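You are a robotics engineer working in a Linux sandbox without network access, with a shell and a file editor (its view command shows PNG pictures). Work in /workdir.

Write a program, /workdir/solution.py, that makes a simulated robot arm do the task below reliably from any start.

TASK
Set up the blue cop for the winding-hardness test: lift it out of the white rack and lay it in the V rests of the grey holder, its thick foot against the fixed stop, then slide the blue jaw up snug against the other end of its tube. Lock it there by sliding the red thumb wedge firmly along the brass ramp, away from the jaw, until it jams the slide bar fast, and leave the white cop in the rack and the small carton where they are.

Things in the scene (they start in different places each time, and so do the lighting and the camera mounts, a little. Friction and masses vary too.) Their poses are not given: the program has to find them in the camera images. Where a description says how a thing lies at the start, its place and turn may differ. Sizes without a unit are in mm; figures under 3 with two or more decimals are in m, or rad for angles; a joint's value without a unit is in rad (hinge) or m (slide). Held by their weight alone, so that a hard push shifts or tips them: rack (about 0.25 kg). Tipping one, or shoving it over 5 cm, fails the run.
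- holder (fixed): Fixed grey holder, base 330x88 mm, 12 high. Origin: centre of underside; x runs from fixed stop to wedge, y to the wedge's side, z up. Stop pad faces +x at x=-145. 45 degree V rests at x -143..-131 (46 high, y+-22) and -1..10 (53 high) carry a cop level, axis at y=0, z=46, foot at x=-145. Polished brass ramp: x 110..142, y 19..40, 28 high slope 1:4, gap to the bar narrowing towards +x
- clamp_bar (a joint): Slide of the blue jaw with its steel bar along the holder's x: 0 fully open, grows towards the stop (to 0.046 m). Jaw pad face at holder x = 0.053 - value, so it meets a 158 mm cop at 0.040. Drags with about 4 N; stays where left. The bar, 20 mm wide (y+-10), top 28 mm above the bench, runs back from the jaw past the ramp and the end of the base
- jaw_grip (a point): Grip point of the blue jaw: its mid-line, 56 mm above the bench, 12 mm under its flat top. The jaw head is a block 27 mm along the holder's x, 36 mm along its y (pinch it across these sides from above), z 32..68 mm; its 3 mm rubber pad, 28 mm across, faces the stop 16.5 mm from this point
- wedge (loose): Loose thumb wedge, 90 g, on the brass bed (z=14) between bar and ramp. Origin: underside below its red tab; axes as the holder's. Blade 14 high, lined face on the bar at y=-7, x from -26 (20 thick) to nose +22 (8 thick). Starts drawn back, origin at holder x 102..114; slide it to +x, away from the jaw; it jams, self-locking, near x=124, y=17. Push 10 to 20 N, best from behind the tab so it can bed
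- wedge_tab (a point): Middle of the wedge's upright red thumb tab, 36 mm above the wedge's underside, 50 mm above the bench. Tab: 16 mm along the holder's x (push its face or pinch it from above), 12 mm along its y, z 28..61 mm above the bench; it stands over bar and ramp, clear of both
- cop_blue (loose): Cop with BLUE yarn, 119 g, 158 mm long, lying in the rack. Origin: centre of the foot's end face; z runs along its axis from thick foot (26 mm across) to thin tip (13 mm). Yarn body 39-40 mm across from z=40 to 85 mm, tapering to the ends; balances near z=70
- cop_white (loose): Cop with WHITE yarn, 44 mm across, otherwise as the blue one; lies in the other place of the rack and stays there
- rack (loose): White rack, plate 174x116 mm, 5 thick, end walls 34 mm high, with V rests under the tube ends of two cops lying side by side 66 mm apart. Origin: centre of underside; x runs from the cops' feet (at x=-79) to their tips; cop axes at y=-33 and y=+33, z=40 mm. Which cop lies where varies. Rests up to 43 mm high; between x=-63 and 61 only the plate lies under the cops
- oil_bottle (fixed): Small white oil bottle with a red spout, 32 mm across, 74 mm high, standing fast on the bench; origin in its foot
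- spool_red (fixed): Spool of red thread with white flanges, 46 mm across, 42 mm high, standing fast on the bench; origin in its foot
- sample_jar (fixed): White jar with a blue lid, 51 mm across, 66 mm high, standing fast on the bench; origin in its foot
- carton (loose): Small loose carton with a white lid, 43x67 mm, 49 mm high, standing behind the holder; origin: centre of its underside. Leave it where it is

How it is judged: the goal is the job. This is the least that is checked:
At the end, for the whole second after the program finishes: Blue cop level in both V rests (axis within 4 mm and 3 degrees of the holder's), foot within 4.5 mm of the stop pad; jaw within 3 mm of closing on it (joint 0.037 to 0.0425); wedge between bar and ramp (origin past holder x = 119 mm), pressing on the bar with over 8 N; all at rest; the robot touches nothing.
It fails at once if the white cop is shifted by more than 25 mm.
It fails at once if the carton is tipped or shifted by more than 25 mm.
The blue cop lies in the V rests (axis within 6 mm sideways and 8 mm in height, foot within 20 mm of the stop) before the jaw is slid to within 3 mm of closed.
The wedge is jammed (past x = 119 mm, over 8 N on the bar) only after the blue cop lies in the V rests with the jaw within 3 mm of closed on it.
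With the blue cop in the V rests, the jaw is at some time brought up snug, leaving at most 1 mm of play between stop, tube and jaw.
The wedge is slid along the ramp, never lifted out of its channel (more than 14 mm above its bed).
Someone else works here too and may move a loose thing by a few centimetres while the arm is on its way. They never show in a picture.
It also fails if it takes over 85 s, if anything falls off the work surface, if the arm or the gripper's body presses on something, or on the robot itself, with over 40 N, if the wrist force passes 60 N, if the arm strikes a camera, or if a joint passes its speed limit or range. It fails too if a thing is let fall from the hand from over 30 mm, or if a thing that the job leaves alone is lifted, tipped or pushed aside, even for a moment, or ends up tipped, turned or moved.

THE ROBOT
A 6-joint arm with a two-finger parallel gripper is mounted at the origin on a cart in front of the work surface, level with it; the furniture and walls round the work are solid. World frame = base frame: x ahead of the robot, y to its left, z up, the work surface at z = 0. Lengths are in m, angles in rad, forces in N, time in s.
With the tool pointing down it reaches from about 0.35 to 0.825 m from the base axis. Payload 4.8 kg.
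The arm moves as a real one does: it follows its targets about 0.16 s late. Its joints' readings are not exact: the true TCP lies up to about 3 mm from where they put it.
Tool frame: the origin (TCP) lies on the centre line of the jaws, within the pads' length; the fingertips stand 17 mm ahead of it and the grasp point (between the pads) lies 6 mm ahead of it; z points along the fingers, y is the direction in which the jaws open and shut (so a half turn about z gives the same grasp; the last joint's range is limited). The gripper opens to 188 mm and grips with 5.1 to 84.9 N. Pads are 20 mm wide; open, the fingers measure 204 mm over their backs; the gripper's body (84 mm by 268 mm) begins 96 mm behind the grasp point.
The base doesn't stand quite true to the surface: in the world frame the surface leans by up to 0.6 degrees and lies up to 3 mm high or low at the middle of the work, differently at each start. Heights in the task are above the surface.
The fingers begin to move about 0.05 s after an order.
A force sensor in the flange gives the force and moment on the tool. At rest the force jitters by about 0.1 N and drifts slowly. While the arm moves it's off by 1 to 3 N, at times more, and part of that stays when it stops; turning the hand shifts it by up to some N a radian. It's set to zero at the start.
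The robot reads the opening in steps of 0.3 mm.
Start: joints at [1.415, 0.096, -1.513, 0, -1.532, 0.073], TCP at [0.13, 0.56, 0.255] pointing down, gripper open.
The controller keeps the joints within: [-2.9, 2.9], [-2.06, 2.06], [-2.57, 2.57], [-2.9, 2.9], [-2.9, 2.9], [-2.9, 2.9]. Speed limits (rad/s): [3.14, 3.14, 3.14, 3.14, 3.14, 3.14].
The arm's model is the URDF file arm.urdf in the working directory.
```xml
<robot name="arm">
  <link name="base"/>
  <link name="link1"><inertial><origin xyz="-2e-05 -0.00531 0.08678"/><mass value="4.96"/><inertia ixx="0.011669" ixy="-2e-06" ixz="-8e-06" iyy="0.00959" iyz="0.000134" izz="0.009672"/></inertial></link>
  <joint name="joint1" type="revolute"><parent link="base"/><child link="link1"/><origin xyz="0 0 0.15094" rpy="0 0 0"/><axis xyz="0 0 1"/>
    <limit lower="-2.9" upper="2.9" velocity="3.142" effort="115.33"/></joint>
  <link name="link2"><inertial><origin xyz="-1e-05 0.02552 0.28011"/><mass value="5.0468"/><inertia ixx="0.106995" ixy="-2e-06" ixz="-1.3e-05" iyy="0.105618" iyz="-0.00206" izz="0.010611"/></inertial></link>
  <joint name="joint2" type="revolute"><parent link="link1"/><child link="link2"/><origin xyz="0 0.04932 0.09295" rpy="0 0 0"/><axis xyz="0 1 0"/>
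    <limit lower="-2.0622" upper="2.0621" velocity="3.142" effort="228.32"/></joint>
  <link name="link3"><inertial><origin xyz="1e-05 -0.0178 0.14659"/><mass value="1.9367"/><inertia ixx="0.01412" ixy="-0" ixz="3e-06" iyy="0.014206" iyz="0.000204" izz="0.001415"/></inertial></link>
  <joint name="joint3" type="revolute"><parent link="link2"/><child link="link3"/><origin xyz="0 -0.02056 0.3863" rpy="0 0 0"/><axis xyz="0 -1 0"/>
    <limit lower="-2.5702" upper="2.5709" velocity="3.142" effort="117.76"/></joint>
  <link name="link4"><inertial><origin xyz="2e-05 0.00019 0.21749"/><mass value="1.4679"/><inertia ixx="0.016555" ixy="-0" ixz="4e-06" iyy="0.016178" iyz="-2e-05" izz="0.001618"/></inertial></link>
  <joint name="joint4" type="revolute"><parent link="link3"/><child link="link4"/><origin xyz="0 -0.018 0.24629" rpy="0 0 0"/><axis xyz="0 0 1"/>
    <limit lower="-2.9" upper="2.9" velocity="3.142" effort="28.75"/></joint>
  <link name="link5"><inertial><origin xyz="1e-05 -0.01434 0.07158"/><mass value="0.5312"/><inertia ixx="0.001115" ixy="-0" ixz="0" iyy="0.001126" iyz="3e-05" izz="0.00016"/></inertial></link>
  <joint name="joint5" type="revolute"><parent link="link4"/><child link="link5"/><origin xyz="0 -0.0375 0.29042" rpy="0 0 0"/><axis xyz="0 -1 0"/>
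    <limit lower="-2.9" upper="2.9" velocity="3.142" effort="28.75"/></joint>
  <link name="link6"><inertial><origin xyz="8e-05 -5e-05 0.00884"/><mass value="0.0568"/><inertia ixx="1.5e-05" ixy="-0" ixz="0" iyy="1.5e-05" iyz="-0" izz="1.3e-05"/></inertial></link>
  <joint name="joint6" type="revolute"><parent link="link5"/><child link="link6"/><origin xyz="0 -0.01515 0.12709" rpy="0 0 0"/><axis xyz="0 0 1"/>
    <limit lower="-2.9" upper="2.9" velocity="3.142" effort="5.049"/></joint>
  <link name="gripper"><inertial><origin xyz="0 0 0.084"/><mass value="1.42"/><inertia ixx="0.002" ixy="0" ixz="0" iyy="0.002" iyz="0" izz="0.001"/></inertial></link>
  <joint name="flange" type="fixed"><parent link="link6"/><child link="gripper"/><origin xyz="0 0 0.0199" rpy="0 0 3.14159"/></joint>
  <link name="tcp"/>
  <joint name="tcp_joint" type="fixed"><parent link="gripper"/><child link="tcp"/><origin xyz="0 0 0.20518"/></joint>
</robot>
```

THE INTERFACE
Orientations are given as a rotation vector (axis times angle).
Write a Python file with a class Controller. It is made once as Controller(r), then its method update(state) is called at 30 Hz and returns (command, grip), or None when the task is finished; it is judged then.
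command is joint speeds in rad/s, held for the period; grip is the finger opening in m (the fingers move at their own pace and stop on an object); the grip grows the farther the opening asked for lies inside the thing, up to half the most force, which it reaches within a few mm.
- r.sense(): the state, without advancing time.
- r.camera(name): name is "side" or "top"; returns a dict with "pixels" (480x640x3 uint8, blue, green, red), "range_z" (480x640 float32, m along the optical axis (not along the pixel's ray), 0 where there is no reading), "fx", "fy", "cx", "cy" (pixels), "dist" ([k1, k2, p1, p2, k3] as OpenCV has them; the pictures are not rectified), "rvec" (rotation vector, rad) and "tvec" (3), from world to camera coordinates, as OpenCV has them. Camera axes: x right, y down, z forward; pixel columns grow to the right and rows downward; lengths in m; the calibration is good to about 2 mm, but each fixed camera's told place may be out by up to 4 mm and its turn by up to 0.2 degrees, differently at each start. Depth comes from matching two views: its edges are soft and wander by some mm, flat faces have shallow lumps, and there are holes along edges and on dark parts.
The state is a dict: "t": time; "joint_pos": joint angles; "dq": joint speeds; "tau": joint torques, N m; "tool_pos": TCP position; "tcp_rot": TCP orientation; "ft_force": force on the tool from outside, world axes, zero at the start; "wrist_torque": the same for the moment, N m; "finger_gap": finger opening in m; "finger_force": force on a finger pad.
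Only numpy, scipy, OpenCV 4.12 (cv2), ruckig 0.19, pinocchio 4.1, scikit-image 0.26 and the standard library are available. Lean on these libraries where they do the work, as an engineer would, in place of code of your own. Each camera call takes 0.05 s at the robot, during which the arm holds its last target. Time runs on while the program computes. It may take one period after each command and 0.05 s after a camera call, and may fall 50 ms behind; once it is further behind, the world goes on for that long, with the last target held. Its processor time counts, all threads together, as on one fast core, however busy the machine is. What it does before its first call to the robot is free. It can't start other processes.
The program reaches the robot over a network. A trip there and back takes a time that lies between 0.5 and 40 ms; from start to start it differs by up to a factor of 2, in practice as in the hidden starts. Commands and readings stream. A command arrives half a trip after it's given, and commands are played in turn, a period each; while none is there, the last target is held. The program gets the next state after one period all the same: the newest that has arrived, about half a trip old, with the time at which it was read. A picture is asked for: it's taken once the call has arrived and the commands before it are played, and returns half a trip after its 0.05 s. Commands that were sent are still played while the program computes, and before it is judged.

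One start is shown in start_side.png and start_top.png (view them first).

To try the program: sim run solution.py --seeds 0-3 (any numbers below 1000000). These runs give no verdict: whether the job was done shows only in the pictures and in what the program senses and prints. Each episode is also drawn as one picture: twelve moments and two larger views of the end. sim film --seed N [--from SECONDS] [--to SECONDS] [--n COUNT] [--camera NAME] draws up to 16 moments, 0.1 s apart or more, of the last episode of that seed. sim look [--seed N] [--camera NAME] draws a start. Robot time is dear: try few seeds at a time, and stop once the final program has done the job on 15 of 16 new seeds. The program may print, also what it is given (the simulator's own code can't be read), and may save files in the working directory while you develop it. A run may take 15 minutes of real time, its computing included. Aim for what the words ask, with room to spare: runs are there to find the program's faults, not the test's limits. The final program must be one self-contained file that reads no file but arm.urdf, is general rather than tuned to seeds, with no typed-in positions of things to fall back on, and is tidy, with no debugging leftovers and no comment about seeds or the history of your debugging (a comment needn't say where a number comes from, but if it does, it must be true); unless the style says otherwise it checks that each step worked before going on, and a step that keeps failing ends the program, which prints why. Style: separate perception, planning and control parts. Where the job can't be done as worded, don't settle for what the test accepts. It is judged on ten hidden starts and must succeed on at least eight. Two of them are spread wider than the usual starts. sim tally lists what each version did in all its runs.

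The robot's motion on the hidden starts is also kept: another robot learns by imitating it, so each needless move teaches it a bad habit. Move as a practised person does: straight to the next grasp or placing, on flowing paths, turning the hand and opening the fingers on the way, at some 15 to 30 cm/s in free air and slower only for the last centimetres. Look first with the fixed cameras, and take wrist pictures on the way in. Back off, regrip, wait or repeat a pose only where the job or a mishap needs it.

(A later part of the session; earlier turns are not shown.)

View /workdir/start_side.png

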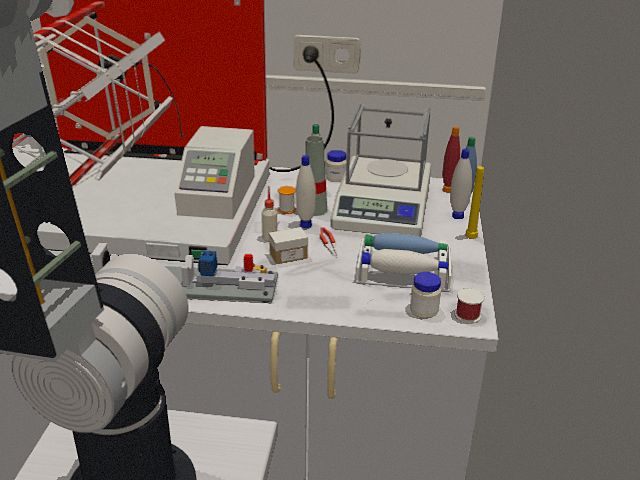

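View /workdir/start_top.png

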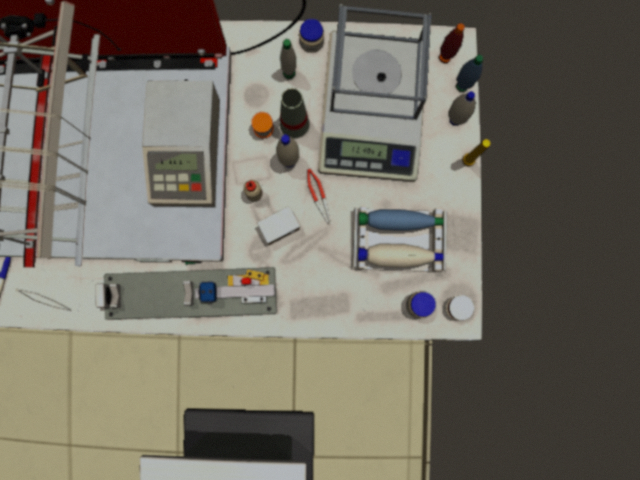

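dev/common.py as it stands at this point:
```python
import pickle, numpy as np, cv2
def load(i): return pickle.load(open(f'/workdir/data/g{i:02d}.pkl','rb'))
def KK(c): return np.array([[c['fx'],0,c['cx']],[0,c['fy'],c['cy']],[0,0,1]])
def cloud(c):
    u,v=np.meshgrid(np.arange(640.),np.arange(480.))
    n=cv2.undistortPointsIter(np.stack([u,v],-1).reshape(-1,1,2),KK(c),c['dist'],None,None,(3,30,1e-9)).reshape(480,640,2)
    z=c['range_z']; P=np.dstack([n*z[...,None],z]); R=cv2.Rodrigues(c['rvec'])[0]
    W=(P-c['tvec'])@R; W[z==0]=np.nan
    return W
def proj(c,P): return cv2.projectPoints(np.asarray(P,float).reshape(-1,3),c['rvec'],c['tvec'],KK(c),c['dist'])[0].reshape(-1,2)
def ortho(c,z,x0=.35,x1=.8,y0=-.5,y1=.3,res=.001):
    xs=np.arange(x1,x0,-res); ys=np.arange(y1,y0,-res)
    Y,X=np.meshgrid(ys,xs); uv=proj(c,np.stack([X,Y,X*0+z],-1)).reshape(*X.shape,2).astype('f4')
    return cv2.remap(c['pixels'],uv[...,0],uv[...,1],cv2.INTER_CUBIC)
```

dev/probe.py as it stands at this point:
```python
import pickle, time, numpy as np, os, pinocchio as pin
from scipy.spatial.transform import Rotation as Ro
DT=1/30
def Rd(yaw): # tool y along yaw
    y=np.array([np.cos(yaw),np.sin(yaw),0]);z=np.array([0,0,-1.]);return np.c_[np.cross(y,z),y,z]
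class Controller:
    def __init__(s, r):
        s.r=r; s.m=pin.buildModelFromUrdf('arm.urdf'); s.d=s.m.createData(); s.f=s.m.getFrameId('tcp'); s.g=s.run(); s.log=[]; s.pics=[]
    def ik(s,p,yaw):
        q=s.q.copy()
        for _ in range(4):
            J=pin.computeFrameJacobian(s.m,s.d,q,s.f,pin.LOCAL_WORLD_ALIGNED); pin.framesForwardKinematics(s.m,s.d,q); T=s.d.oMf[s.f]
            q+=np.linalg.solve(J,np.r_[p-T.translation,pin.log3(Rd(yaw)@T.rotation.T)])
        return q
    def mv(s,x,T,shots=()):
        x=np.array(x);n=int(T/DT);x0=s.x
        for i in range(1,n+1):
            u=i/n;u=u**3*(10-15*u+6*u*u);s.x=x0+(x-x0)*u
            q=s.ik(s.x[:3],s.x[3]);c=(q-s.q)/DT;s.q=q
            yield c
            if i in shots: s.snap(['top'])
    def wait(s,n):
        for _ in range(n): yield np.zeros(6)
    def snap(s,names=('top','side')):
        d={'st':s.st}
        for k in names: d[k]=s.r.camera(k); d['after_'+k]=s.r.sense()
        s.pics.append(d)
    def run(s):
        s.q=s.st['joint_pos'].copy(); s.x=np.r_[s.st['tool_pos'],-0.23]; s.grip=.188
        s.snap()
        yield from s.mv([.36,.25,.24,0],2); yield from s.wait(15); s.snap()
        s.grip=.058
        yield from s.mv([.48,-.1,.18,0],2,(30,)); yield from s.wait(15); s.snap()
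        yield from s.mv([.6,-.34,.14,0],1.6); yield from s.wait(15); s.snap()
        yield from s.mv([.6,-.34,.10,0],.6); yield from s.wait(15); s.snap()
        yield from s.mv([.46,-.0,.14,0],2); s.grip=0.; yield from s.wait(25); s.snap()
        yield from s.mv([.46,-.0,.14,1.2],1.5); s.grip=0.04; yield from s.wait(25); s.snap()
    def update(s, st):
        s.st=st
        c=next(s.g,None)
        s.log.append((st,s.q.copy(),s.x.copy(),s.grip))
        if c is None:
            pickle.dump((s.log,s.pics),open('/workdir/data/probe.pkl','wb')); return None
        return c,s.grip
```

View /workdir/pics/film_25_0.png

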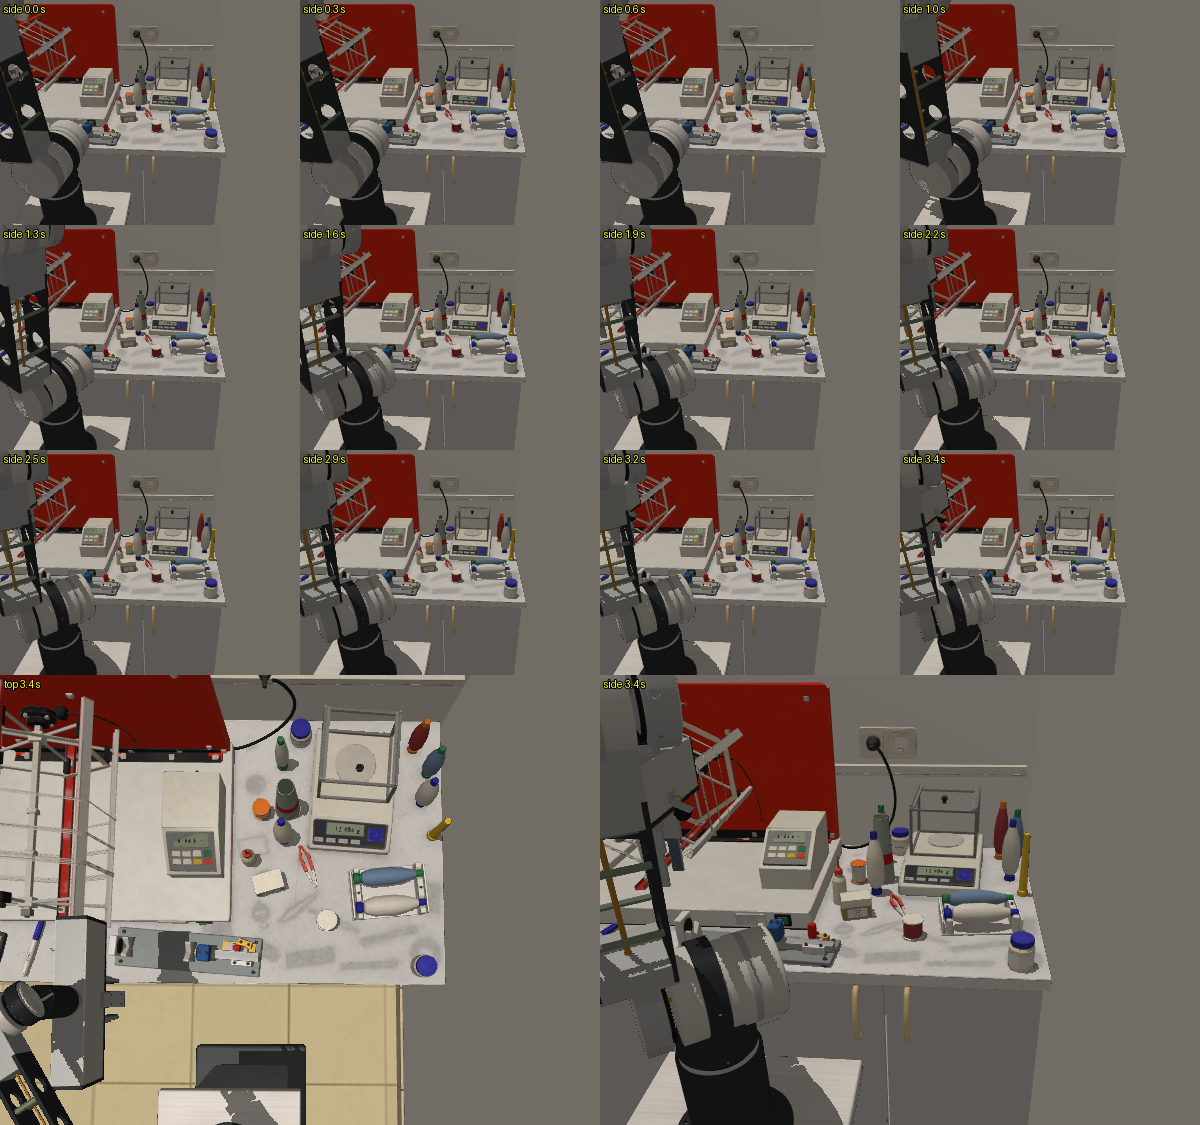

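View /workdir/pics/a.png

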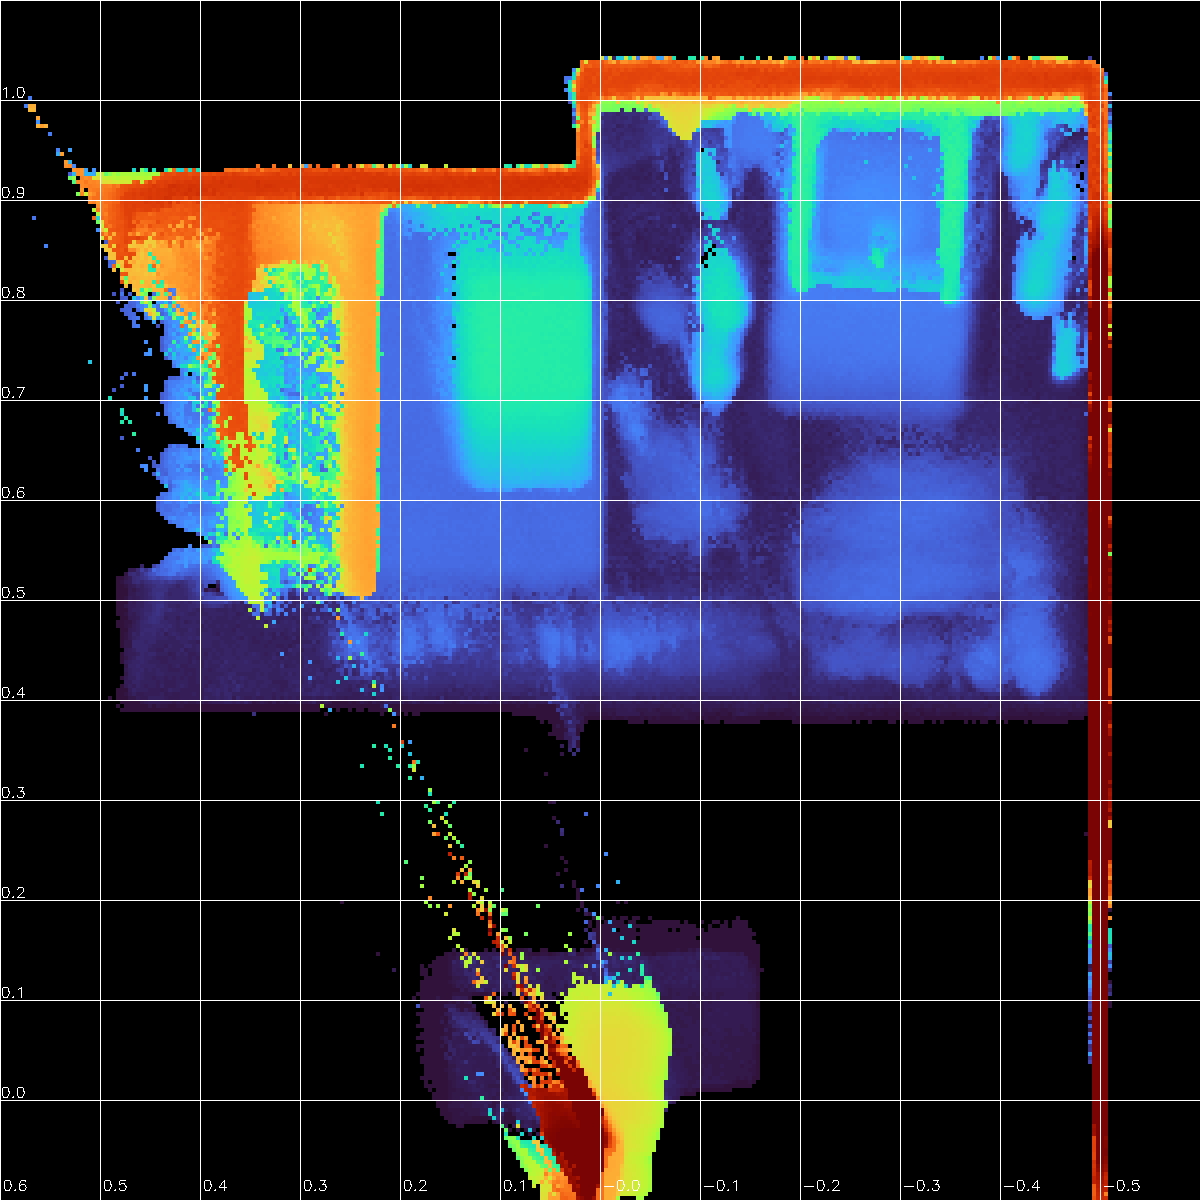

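```bash
cd /workdir; sed -i 's/\[.36,.25,.24,0\],2/[.33,.14,.22,0],2/; s/\[.48,-.1,.18,0\]/[.44,-.1,.18,0]/' dev/probe.py; sim run dev/probe.py --seeds 0-0; cd dev; cat > v3.py <<'E'
from common import *
log,pics=pickle.load(open('../data/probe.pkl','rb'))
print(len(pics))
for k in('top','side'):
    ims=[p[k]['pixels'] for p in pics[1:] if k in p]
    while len(ims)%3: ims.append(ims[0]*0)
    cv2.imwrite(f'../pics/{k}.png',np.vstack([np.hstack(ims[i:i+3]) for i in range(0,len(ims),3)]))
for p in pics: print([ (k,round(p[k]['t'],3),p[k]['tool_pos'].round(4)) for k in p if k=='st' or k.startswith('after')])
for st,q,x,g in log[::6]: print(round(st['t'],3),(x[:3]*1e3).round(1),((st['tool_pos']-x[:3])*1e3).round(1),st['ft_force'].round(2),round(st['finger_gap'],4),g,st['finger_force'])
E
python v3.py
```

View /workdir/pics/top.png

View /workdir/pics/side.png

```text
seed 0: ran (15.52 s, 0.05 s of it while the program computed)
  peaks (forces smoothed over 0.04 s; joint_speed as a share of its limit): {'wrist_N': 3.25, 'joint_speed': 0.47}
seed 0 drawn, picture: /workdir/pics/film_26_0.png
1 run
8
[('st', 0.0, array([0.1293, 0.5616, 0.2551])), ('after_top', 0.05, array([0.1293, 0.5616, 0.2551])), ('after_side', 0.108, array([0.1293, 0.5616, 0.2552]))]
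[('st', 2.608, array([0.3297, 0.1378, 0.2212])), ('after_top', 2.658, array([0.3297, 0.1378, 0.221 ])), ('after_side', 2.717, array([0.3297, 0.1379, 0.2208]))]
[('st', 3.717, array([0.3665, 0.0527, 0.2023])), ('after_top', 3.767, array([0.3713, 0.0421, 0.2005]))]
[('st', 5.267, array([ 0.4385, -0.1009,  0.1803])), ('after_top', 5.325, array([ 0.4385, -0.101 ,  0.1803])), ('after_side', 5.375, array([ 0.4385, -0.101 ,  0.1803]))]
[('st', 7.475, array([ 0.5976, -0.3421,  0.1405])), ('after_top', 7.525, array([ 0.5976, -0.3421,  0.1405])), ('after_side', 7.583, array([ 0.5976, -0.342 ,  0.1405]))]
[('st', 8.683, array([ 0.5985, -0.3403,  0.1005])), ('after_top', 8.733, array([ 0.5985, -0.3403,  0.1005])), ('after_side', 8.792, array([ 0.5985, -0.3403,  0.1004]))]
[('st', 11.625, array([ 0.4586, -0.0014,  0.1403])), ('after_top', 11.675, array([ 0.4586, -0.0014,  0.1403])), ('after_side', 11.725, array([ 0.4586, -0.0014,  0.1403]))]
[('st', 14.058, array([ 0.4587, -0.0014,  0.1404])), ('after_top', 14.117, array([ 0.4587, -0.0014,  0.1403])), ('after_side', 14.167, array([ 0.4588, -0.0013,  0.1403]))]
0.0 [129.3 561.6 255.1] [-0.  0.  0.] [0. 0. 0.] 0.1881 0.188 0.0
0.308 [131.9 556.  254.7] [-1.3  5.   1.5] [-0.36 -0.56  0.2 ] 0.1881 0.188 0.0
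0.508 [143.6 531.4 252.6] [-12.1  23.3   4.4] [-0.89  1.31 -0.31] 0.1879 0.188 0.0
0.708 [166.6 483.2 248.6] [-22.3  42.7   5.3] [-2.38  0.78  0.29] 0.1879 0.188 0.0
0.908 [198.8 415.4 243. ] [-30.3  61.3   7.5] [-1.33  0.1  -1.49] 0.1879 0.188 0.0
1.108 [235.9 337.6 236.5] [-33.8  72.6   8.9] [-0.48  2.   -0.83] 0.1879 0.188 0.0
1.308 [272.  261.9 230.2] [-32.5  71.6   9.1] [-3.55  1.2  -1.22] 0.1879 0.188 0.0
1.508 [301.5 199.8 225. ] [-26.7  59.8   7.9] [ 0.19  0.41 -0.92] 0.1879 0.188 0.0
1.708 [320.8 159.4 221.6] [-16.9  38.5   5.9] [-0.35  0.49 -0.65] 0.1879 0.188 0.0
1.908 [329.  142.1 220.2] [-7.7 15.   4.1] [-0.47 -1.34 -0.32] 0.1879 0.188 0.0
2.108 [330. 140. 220.] [-1.8  0.3  2.6] [-1.54  0.23 -0.76] 0.1879 0.188 0.0
2.308 [330. 140. 220.] [-0.4 -2.2  1.9] [-2.1   0.95 -0.32] 0.1879 0.188 0.0
2.508 [330. 140. 220.] [-0.3 -2.1  1.6] [-2.15  0.45 -0.75] 0.1879 0.188 0.0
2.817 [330.3 139.4 219.9] [-0.6 -1.5  0.8] [-1.41  0.25 -0.55] 0.1828 0.058 0.0
3.017 [333.9 131.5 218.6] [-3.5  5.1  1.4] [-1.9  -0.05 -0.12] 0.138 0.058 0.0
3.217 [343.4 110.8 215.1] [-9.9 19.2  3.4] [-3.24  2.88  0.36] 0.0895 0.058 0.0
3.417 [358.8  77.2 209.5] [-14.8  30.    5.3] [-3.07  0.43  0.2 ] 0.059 0.058 0.0
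3.617 [378.1  35.  202.5] [-19.8  38.1   4.8] [-2.2  -0.01 -1.53] 0.0579 0.058 0.0
3.867 [398.6  -9.6 195.1] [-19.8  31.2   2.5] [-0.64 -3.61 -0.31] 0.0579 0.058 0.0
4.067 [416.9 -49.6 188.4] [-20.6  36.5   2.8] [-0.88 -1.61  1.29] 0.0579 0.058 0.0
4.267 [430.5 -79.2 183.5] [-17.1  27.1   1.2] [-1.13 -1.02 -0.09] 0.0579 0.058 0.0
4.467 [437.9 -95.4 180.8] [-11.9  13.7  -0.7] [-1.47  0.1  -1.04] 0.0579 0.058 0.0
4.667 [440.  -99.9 180. ] [-5.1  3.7 -0.2] [-1.67 -0.52 -1.07] 0.0579 0.058 0.0
4.867 [ 440. -100.  180.] [-2.1 -0.2 -0. ] [-1.71 -0.07 -0.38] 0.0579 0.058 0.0
5.067 [ 440. -100.  180.] [-1.6 -0.6  0.2] [-1.86  0.25 -0.76] 0.0579 0.058 0.0
5.267 [ 440. -100.  180.] [-1.5 -0.9  0.3] [-1.87  0.09 -0.42] 0.0579 0.058 0.0
5.575 [ 443.9 -105.9  179. ] [-5.3  4.3  1.3] [-2.13  0.46 -0.49] 0.0579 0.058 0.0
5.775 [ 460.3 -130.4  174.9] [-17.6  24.7   4.1] [-2.21  5.98 -0.71] 0.0579 0.058 0.0
5.975 [ 489.6 -174.5  167.6] [-28.7  40.9   7.2] [-1.59  0.66  0.94] 0.0579 0.058 0.0
6.175 [ 526.2 -229.4  158.4] [-35.5  51.8   9.2] [-2.99  0.3   1.87] 0.0579 0.058 0.0
6.375 [ 561.3 -282.   149.7] [-34.5  50.9   8.9] [-0.87  0.06 -0.63] 0.0579 0.058 0.0
6.575 [ 586.8 -320.1  143.3] [-22.9  36.6   6.1] [-2.66 -0.32 -0.19] 0.0579 0.058 0.0
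6.775 [ 598.5 -337.7  140.4] [-11.9  14.4   2.2] [-1.47 -0.39 -0.63] 0.0579 0.058 0.0
6.975 [ 600. -340.  140.] [-4.2 -0.8 -0.3] [-1.81 -0.37 -0.  ] 0.0579 0.058 0.0
7.175 [ 600. -340.  140.] [-2.3 -2.2  0.3] [-2.02  0.77 -0.22] 0.0579 0.058 0.0
7.375 [ 600. -340.  140.] [-2.3 -2.1  0.5] [-1.32  0.58 -0.49] 0.0579 0.058 0.0
7.683 [ 600.  -340.   136.9] [-2.3 -1.7  3.4] [-1.43  0.64 -0.43] 0.0579 0.058 0.0
7.883 [ 600.  -340.   115.9] [-1.4 -1.7 21.8] [-1.56  0.89  2.15] 0.0579 0.058 0.0
8.083 [ 600.  -340.   100.5] [-0.9 -0.8 15.3] [-1.35  1.13 -0.23] 0.0579 0.058 0.0
8.283 [ 600. -340.  100.] [-1.6 -0.3  2.3] [-1.67  0.33 -0.36] 0.0579 0.058 0.0
8.483 [ 600. -340.  100.] [-1.4 -0.4  0.8] [-1.75 -0.03  0.45] 0.0579 0.058 0.0
8.683 [ 600. -340.  100.] [-1.5 -0.3  0.5] [-1.86  0.04  0.07] 0.0579 0.058 0.0
8.992 [ 598.1 -335.5  100.5] [ 0.  -4.7 -0.5] [-1.68 -0.33  1.  ] 0.0579 0.058 0.0
9.192 [ 590.  -315.7  102.9] [  4.1 -18.7  -6.1] [-0.97 -1.63 -0.49] 0.0579 0.058 0.0
9.392 [ 574.  -276.8  107.4] [ 12.4 -35.9  -5.3] [-2.46 -0.93  0.35] 0.0579 0.058 0.0
9.592 [ 551.5 -222.1  113.9] [ 19.  -50.6  -6.4] [ 0.66 -1.09  0.69] 0.0579 0.058 0.0
9.792 [ 525.6 -159.4  121.2] [ 22.9 -58.5  -6.6] [-2.12  0.65 -0.09] 0.0579 0.058 0.0
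9.992 [500.5 -98.3 128.4] [ 23.7 -57.7  -6. ] [-3.38  2.4  -1.72] 0.0579 0.058 0.0
10.192 [479.8 -48.2 134.3] [ 20.8 -45.4  -4.7] [-2.62  1.98  0.22] 0.0579 0.058 0.0
10.392 [466.4 -15.6 138.2] [ 12.9 -29.   -2.8] [-1.69  1.19 -1.11] 0.0579 0.058 0.0
10.592 [460.7  -1.7 139.8] [  3.7 -12.3  -0.9] [-1.54  1.06  0.29] 0.0579 0.058 0.0
10.792 [460.   0. 140.] [-0.5 -2.7  0.1] [-2.61 -0.18  0.12] 0.0579 0.0 0.0
10.992 [460.   0. 140.] [-1.3 -1.4  0.2] [-1.6   0.48 -0.48] 0.0319 0.0 0.0
11.192 [460.   0. 140.] [-1.4 -1.4  0.2] [-1.66  0.28 -0.46] 0.0011 0.0 0.0
11.392 [460.   0. 140.] [-1.4 -1.4  0.3] [-1.74  0.17 -0.41] 0.0005 0.0 0.0
11.592 [460.   0. 140.] [-1.4 -1.4  0.3] [-1.72  0.32 -0.36] 0.0005 0.0 0.0
11.892 [460.   0. 140.] [-1.4 -1.4  0.3] [-1.29 -0.04 -0.75] 0.0005 0.0 0.0
12.092 [460.   0. 140.] [-1.3 -1.6  0.3] [-1.14  0.37 -0.32] 0.0005 0.0 0.0
12.292 [460.   0. 140.] [-1.3 -1.6  0.3] [-2.46  0.49 -0.65] 0.0005 0.0 0.0
12.492 [460.   0. 140.] [-1.4 -1.6  0.3] [-3.81  0.99 -0.23] 0.0005 0.0 0.0
12.692 [460.   0. 140.] [-1.4 -1.6  0.3] [-5.63 -1.55 -0.36] 0.0005 0.0 0.0
12.892 [460.   0. 140.] [-1.3 -1.6  0.3] [-6.55 -3.02 -0.49] 0.0005 0.0 0.0
13.092 [460.   0. 140.] [-1.4 -1.6  0.3] [-6.17 -2.94 -0.32] 0.0005 0.0 0.0
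13.292 [460.   0. 140.] [-1.4 -1.6  0.3] [-6.87 -4.42 -0.72] 0.0013 0.04 0.0
13.492 [460.   0. 140.] [-1.4 -1.6  0.3] [-7.78 -3.8  -0.25] 0.0367 0.04 0.0
13.692 [460.   0. 140.] [-1.3 -1.6  0.3] [-7.39 -3.74 -0.03] 0.0399 0.04 0.0
13.892 [460.   0. 140.] [-1.3 -1.6  0.4] [-7.42 -3.83 -0.39] 0.0399 0.04 0.0
```

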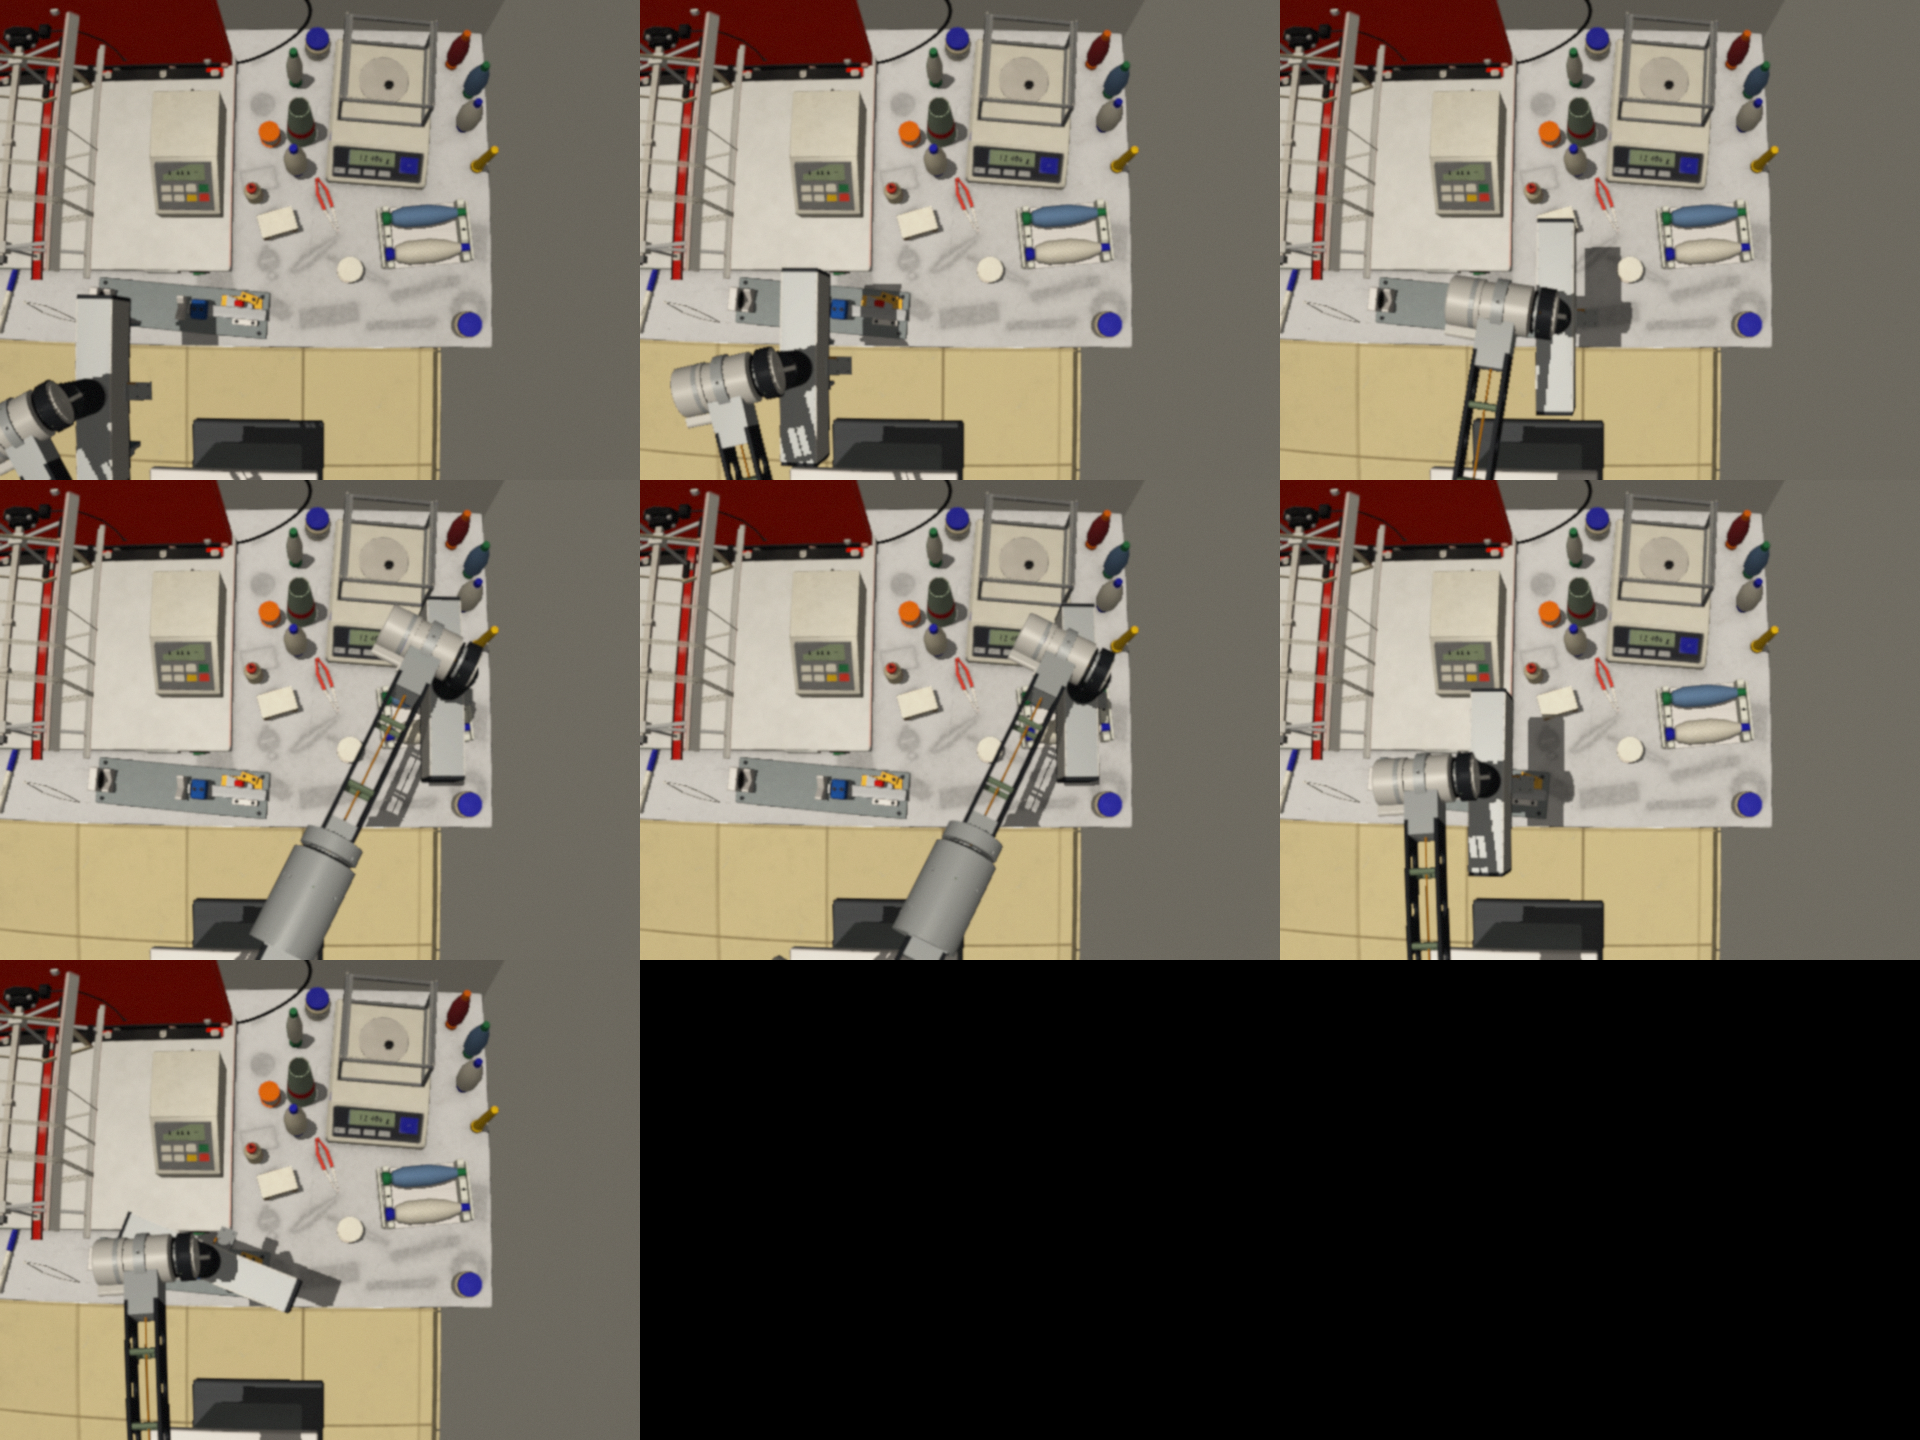

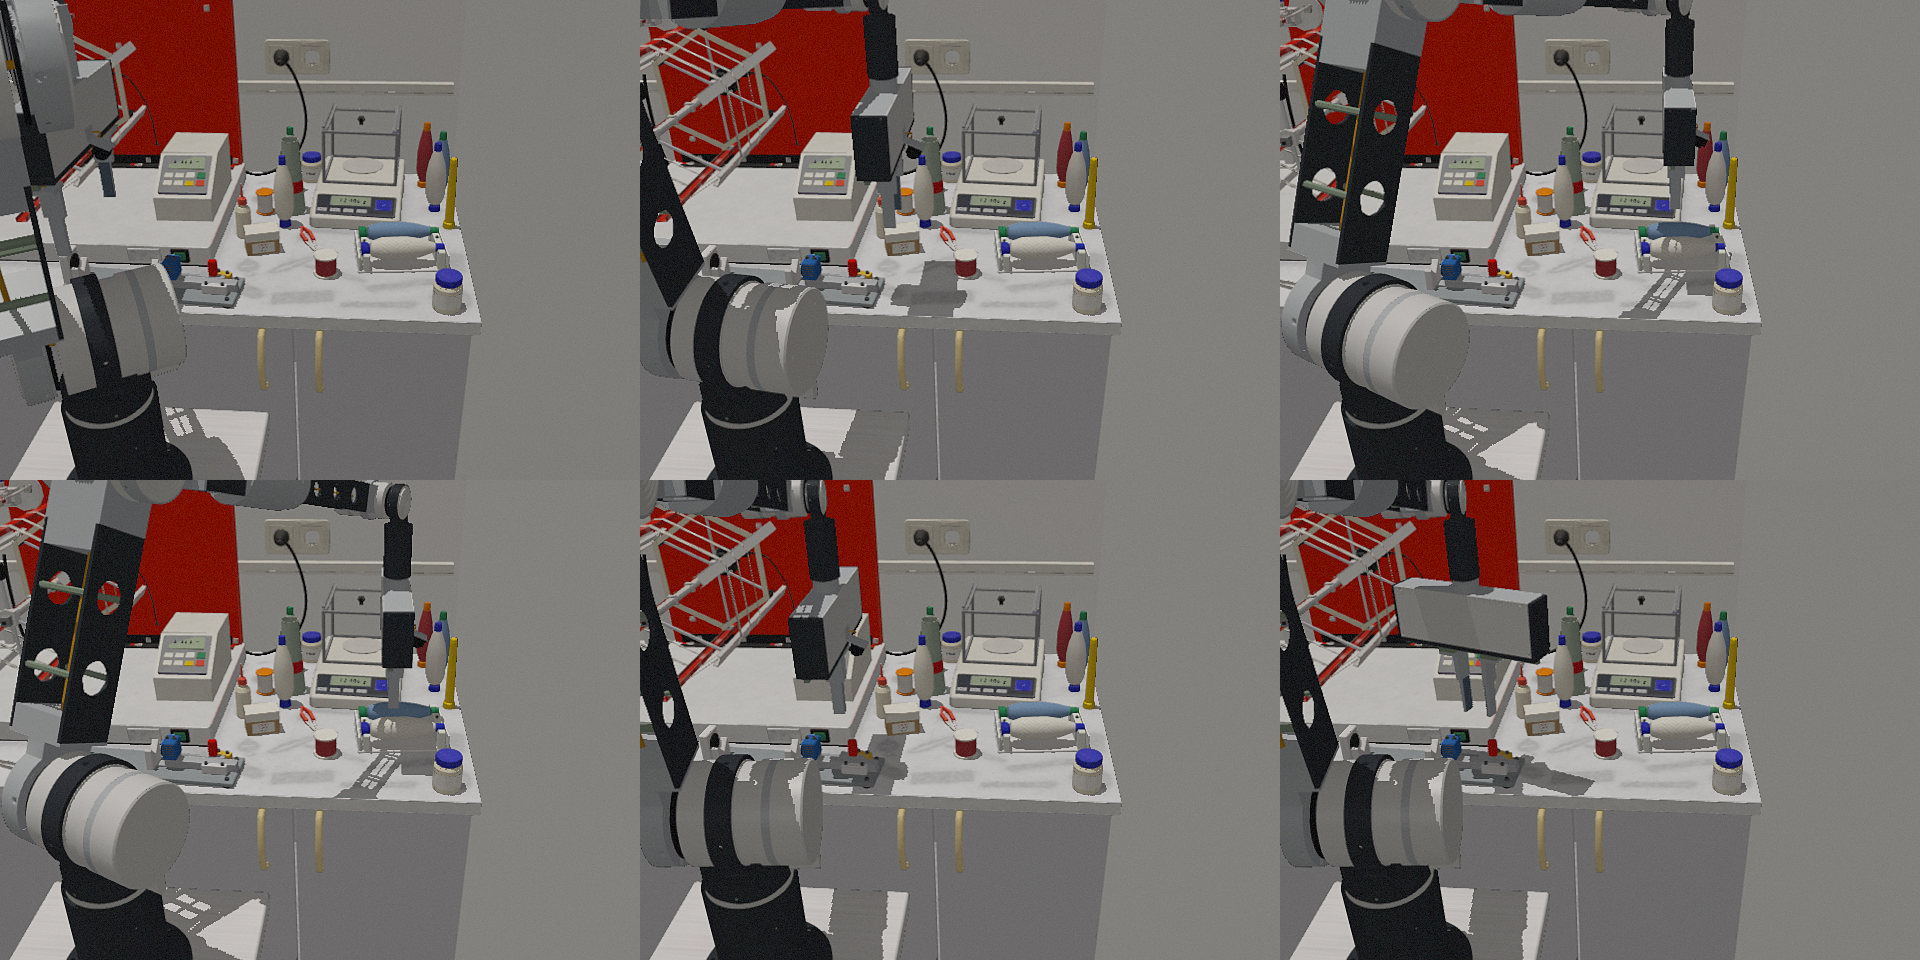

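```bash
cd /workdir/dev; cat > v4.py <<'E'
from common import *
log,pics=pickle.load(open('../data/probe.pkl','rb'))
a=pics[7]['side']['pixels'][90:320,90:290]; b=pics[6]['side']['pixels'][90:320,90:290]; c=pics[5]['side']['pixels'][70:300,300:500]
cv2.imwrite('../pics/a.png',cv2.resize(np.hstack([a,b,c]),None,fx=3.3,fy=3.3,interpolation=cv2.INTER_CUBIC))
ims=[ortho(load(i)['top'],.03,.39,.53,-.2,.3,.0005) for i in (0,2,4,6,11,13,15,17,20,23)]
cv2.imwrite('../pics/b.png',np.vstack([np.hstack(ims[i:i+2]) for i in range(0,10,2)]))
# control box profile, reel tip
for i in (0,1,2,3):
  d=load(i)
  for k in('top','side'):
    W=cloud(d[k]).reshape(-1,3); W=W[np.isfinite(W[:,0])]
    m=(W[:,1]>.04)&(W[:,1]<.11)
    print(i,k,[int(1e3*np.percentile(W[m&(abs(W[:,0]-x)<.004),2],90)) if (m&(abs(W[:,0]-x)<.004)).any() else 0 for x in np.arange(.5,.72,.01)])
    m=(W[:,1]>.2)&(W[:,1]<.28)&(W[:,2]>.3)&(W[:,2]<.45)&(W[:,0]>.45)&(W[:,0]<.6)
    if m.any(): print('   reel',m.sum(),np.percentile(W[m],[0,2,50,98],axis=0).round(3).tolist())
P=np.array([[l[0]['t'],*l[0]['tool_pos']] for l in log]); v=np.linalg.norm(np.diff(P[:,1:],axis=0),axis=1)/np.maximum(np.diff(P[:,0]),1e-6)
print(np.c_[P[1:,0],v][98:120].round(3))
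E
python v4.py
```

View /workdir/pics/a.png

View /workdir/pics/b.png

```text
0 top [18, 15, 41, 62, 64, 63, 64, 63, 64, 66, 67, 67, 95, 121, 133, 143, 149, 156, 163, 169, 173, 175]
   reel 568 [[0.513, 0.227, 0.3], [0.514, 0.229, 0.304], [0.559, 0.234, 0.345], [0.599, 0.252, 0.356]]
0 side [49, 51, 57, 60, 60, 59, 58, 57, 57, 57, 57, 113, 119, 132, 138, 144, 150, 157, 163, 167, 170, 171]
   reel 188 [[0.457, 0.228, 0.309], [0.488, 0.23, 0.325], [0.553, 0.235, 0.344], [0.598, 0.273, 0.435]]
1 top [14, 6, 11, 46, 57, 58, 57, 58, 56, 54, 54, 53, 94, 116, 123, 131, 138, 147, 155, 162, 165, 167]
   reel 540 [[0.512, 0.226, 0.301], [0.512, 0.227, 0.309], [0.556, 0.231, 0.341], [0.598, 0.25, 0.349]]
1 side [15, 13, 53, 56, 59, 60, 59, 59, 58, 57, 57, 58, 111, 123, 135, 142, 149, 155, 160, 166, 170, 174]
   reel 216 [[0.522, 0.229, 0.309], [0.524, 0.23, 0.318], [0.56, 0.238, 0.347], [0.599, 0.271, 0.352]]
2 top [7, 14, 45, 58, 57, 59, 61, 62, 62, 60, 57, 58, 96, 119, 129, 136, 144, 150, 158, 165, 170, 173]
   reel 668 [[0.505, 0.23, 0.3], [0.507, 0.231, 0.303], [0.556, 0.237, 0.339], [0.598, 0.26, 0.349]]
2 side [12, 24, 33, 46, 53, 54, 54, 53, 52, 51, 51, 51, 84, 107, 121, 130, 139, 145, 151, 157, 163, 166]
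   reel 170 [[0.456, 0.226, 0.306], [0.477, 0.227, 0.315], [0.554, 0.233, 0.337], [0.597, 0.266, 0.378]]
3 top [4, 1, 35, 50, 51, 52, 52, 53, 54, 54, 54, 55, 107, 124, 131, 136, 144, 152, 158, 163, 168, 169]
   reel 621 [[0.501, 0.223, 0.3], [0.503, 0.224, 0.305], [0.548, 0.23, 0.336], [0.599, 0.25, 0.347]]
3 side [48, 44, 43, 48, 52, 53, 54, 54, 55, 55, 55, 55, 101, 114, 127, 134, 139, 147, 154, 160, 164, 166]
   reel 146 [[0.451, 0.228, 0.32], [0.463, 0.229, 0.323], [0.555, 0.234, 0.34], [0.598, 0.274, 0.393]]
[[3.517 0.184]
 [3.55  0.196]
 [3.583 0.205]
 [3.617 0.212]
 [3.65  0.222]
 [3.683 0.226]
 [3.717 0.23 ]
 [3.8   0.233]
 [3.833 0.225]
 [3.867 0.206]
 [3.9   0.145]
 [3.933 0.165]
 [3.967 0.182]
 [4.    0.204]
 [4.033 0.246]
 [4.067 0.24 ]
 [4.1   0.23 ]
 [4.133 0.223]
 [4.167 0.218]
 [4.2   0.214]
 [4.233 0.207]
 [4.267 0.2  ]]
```

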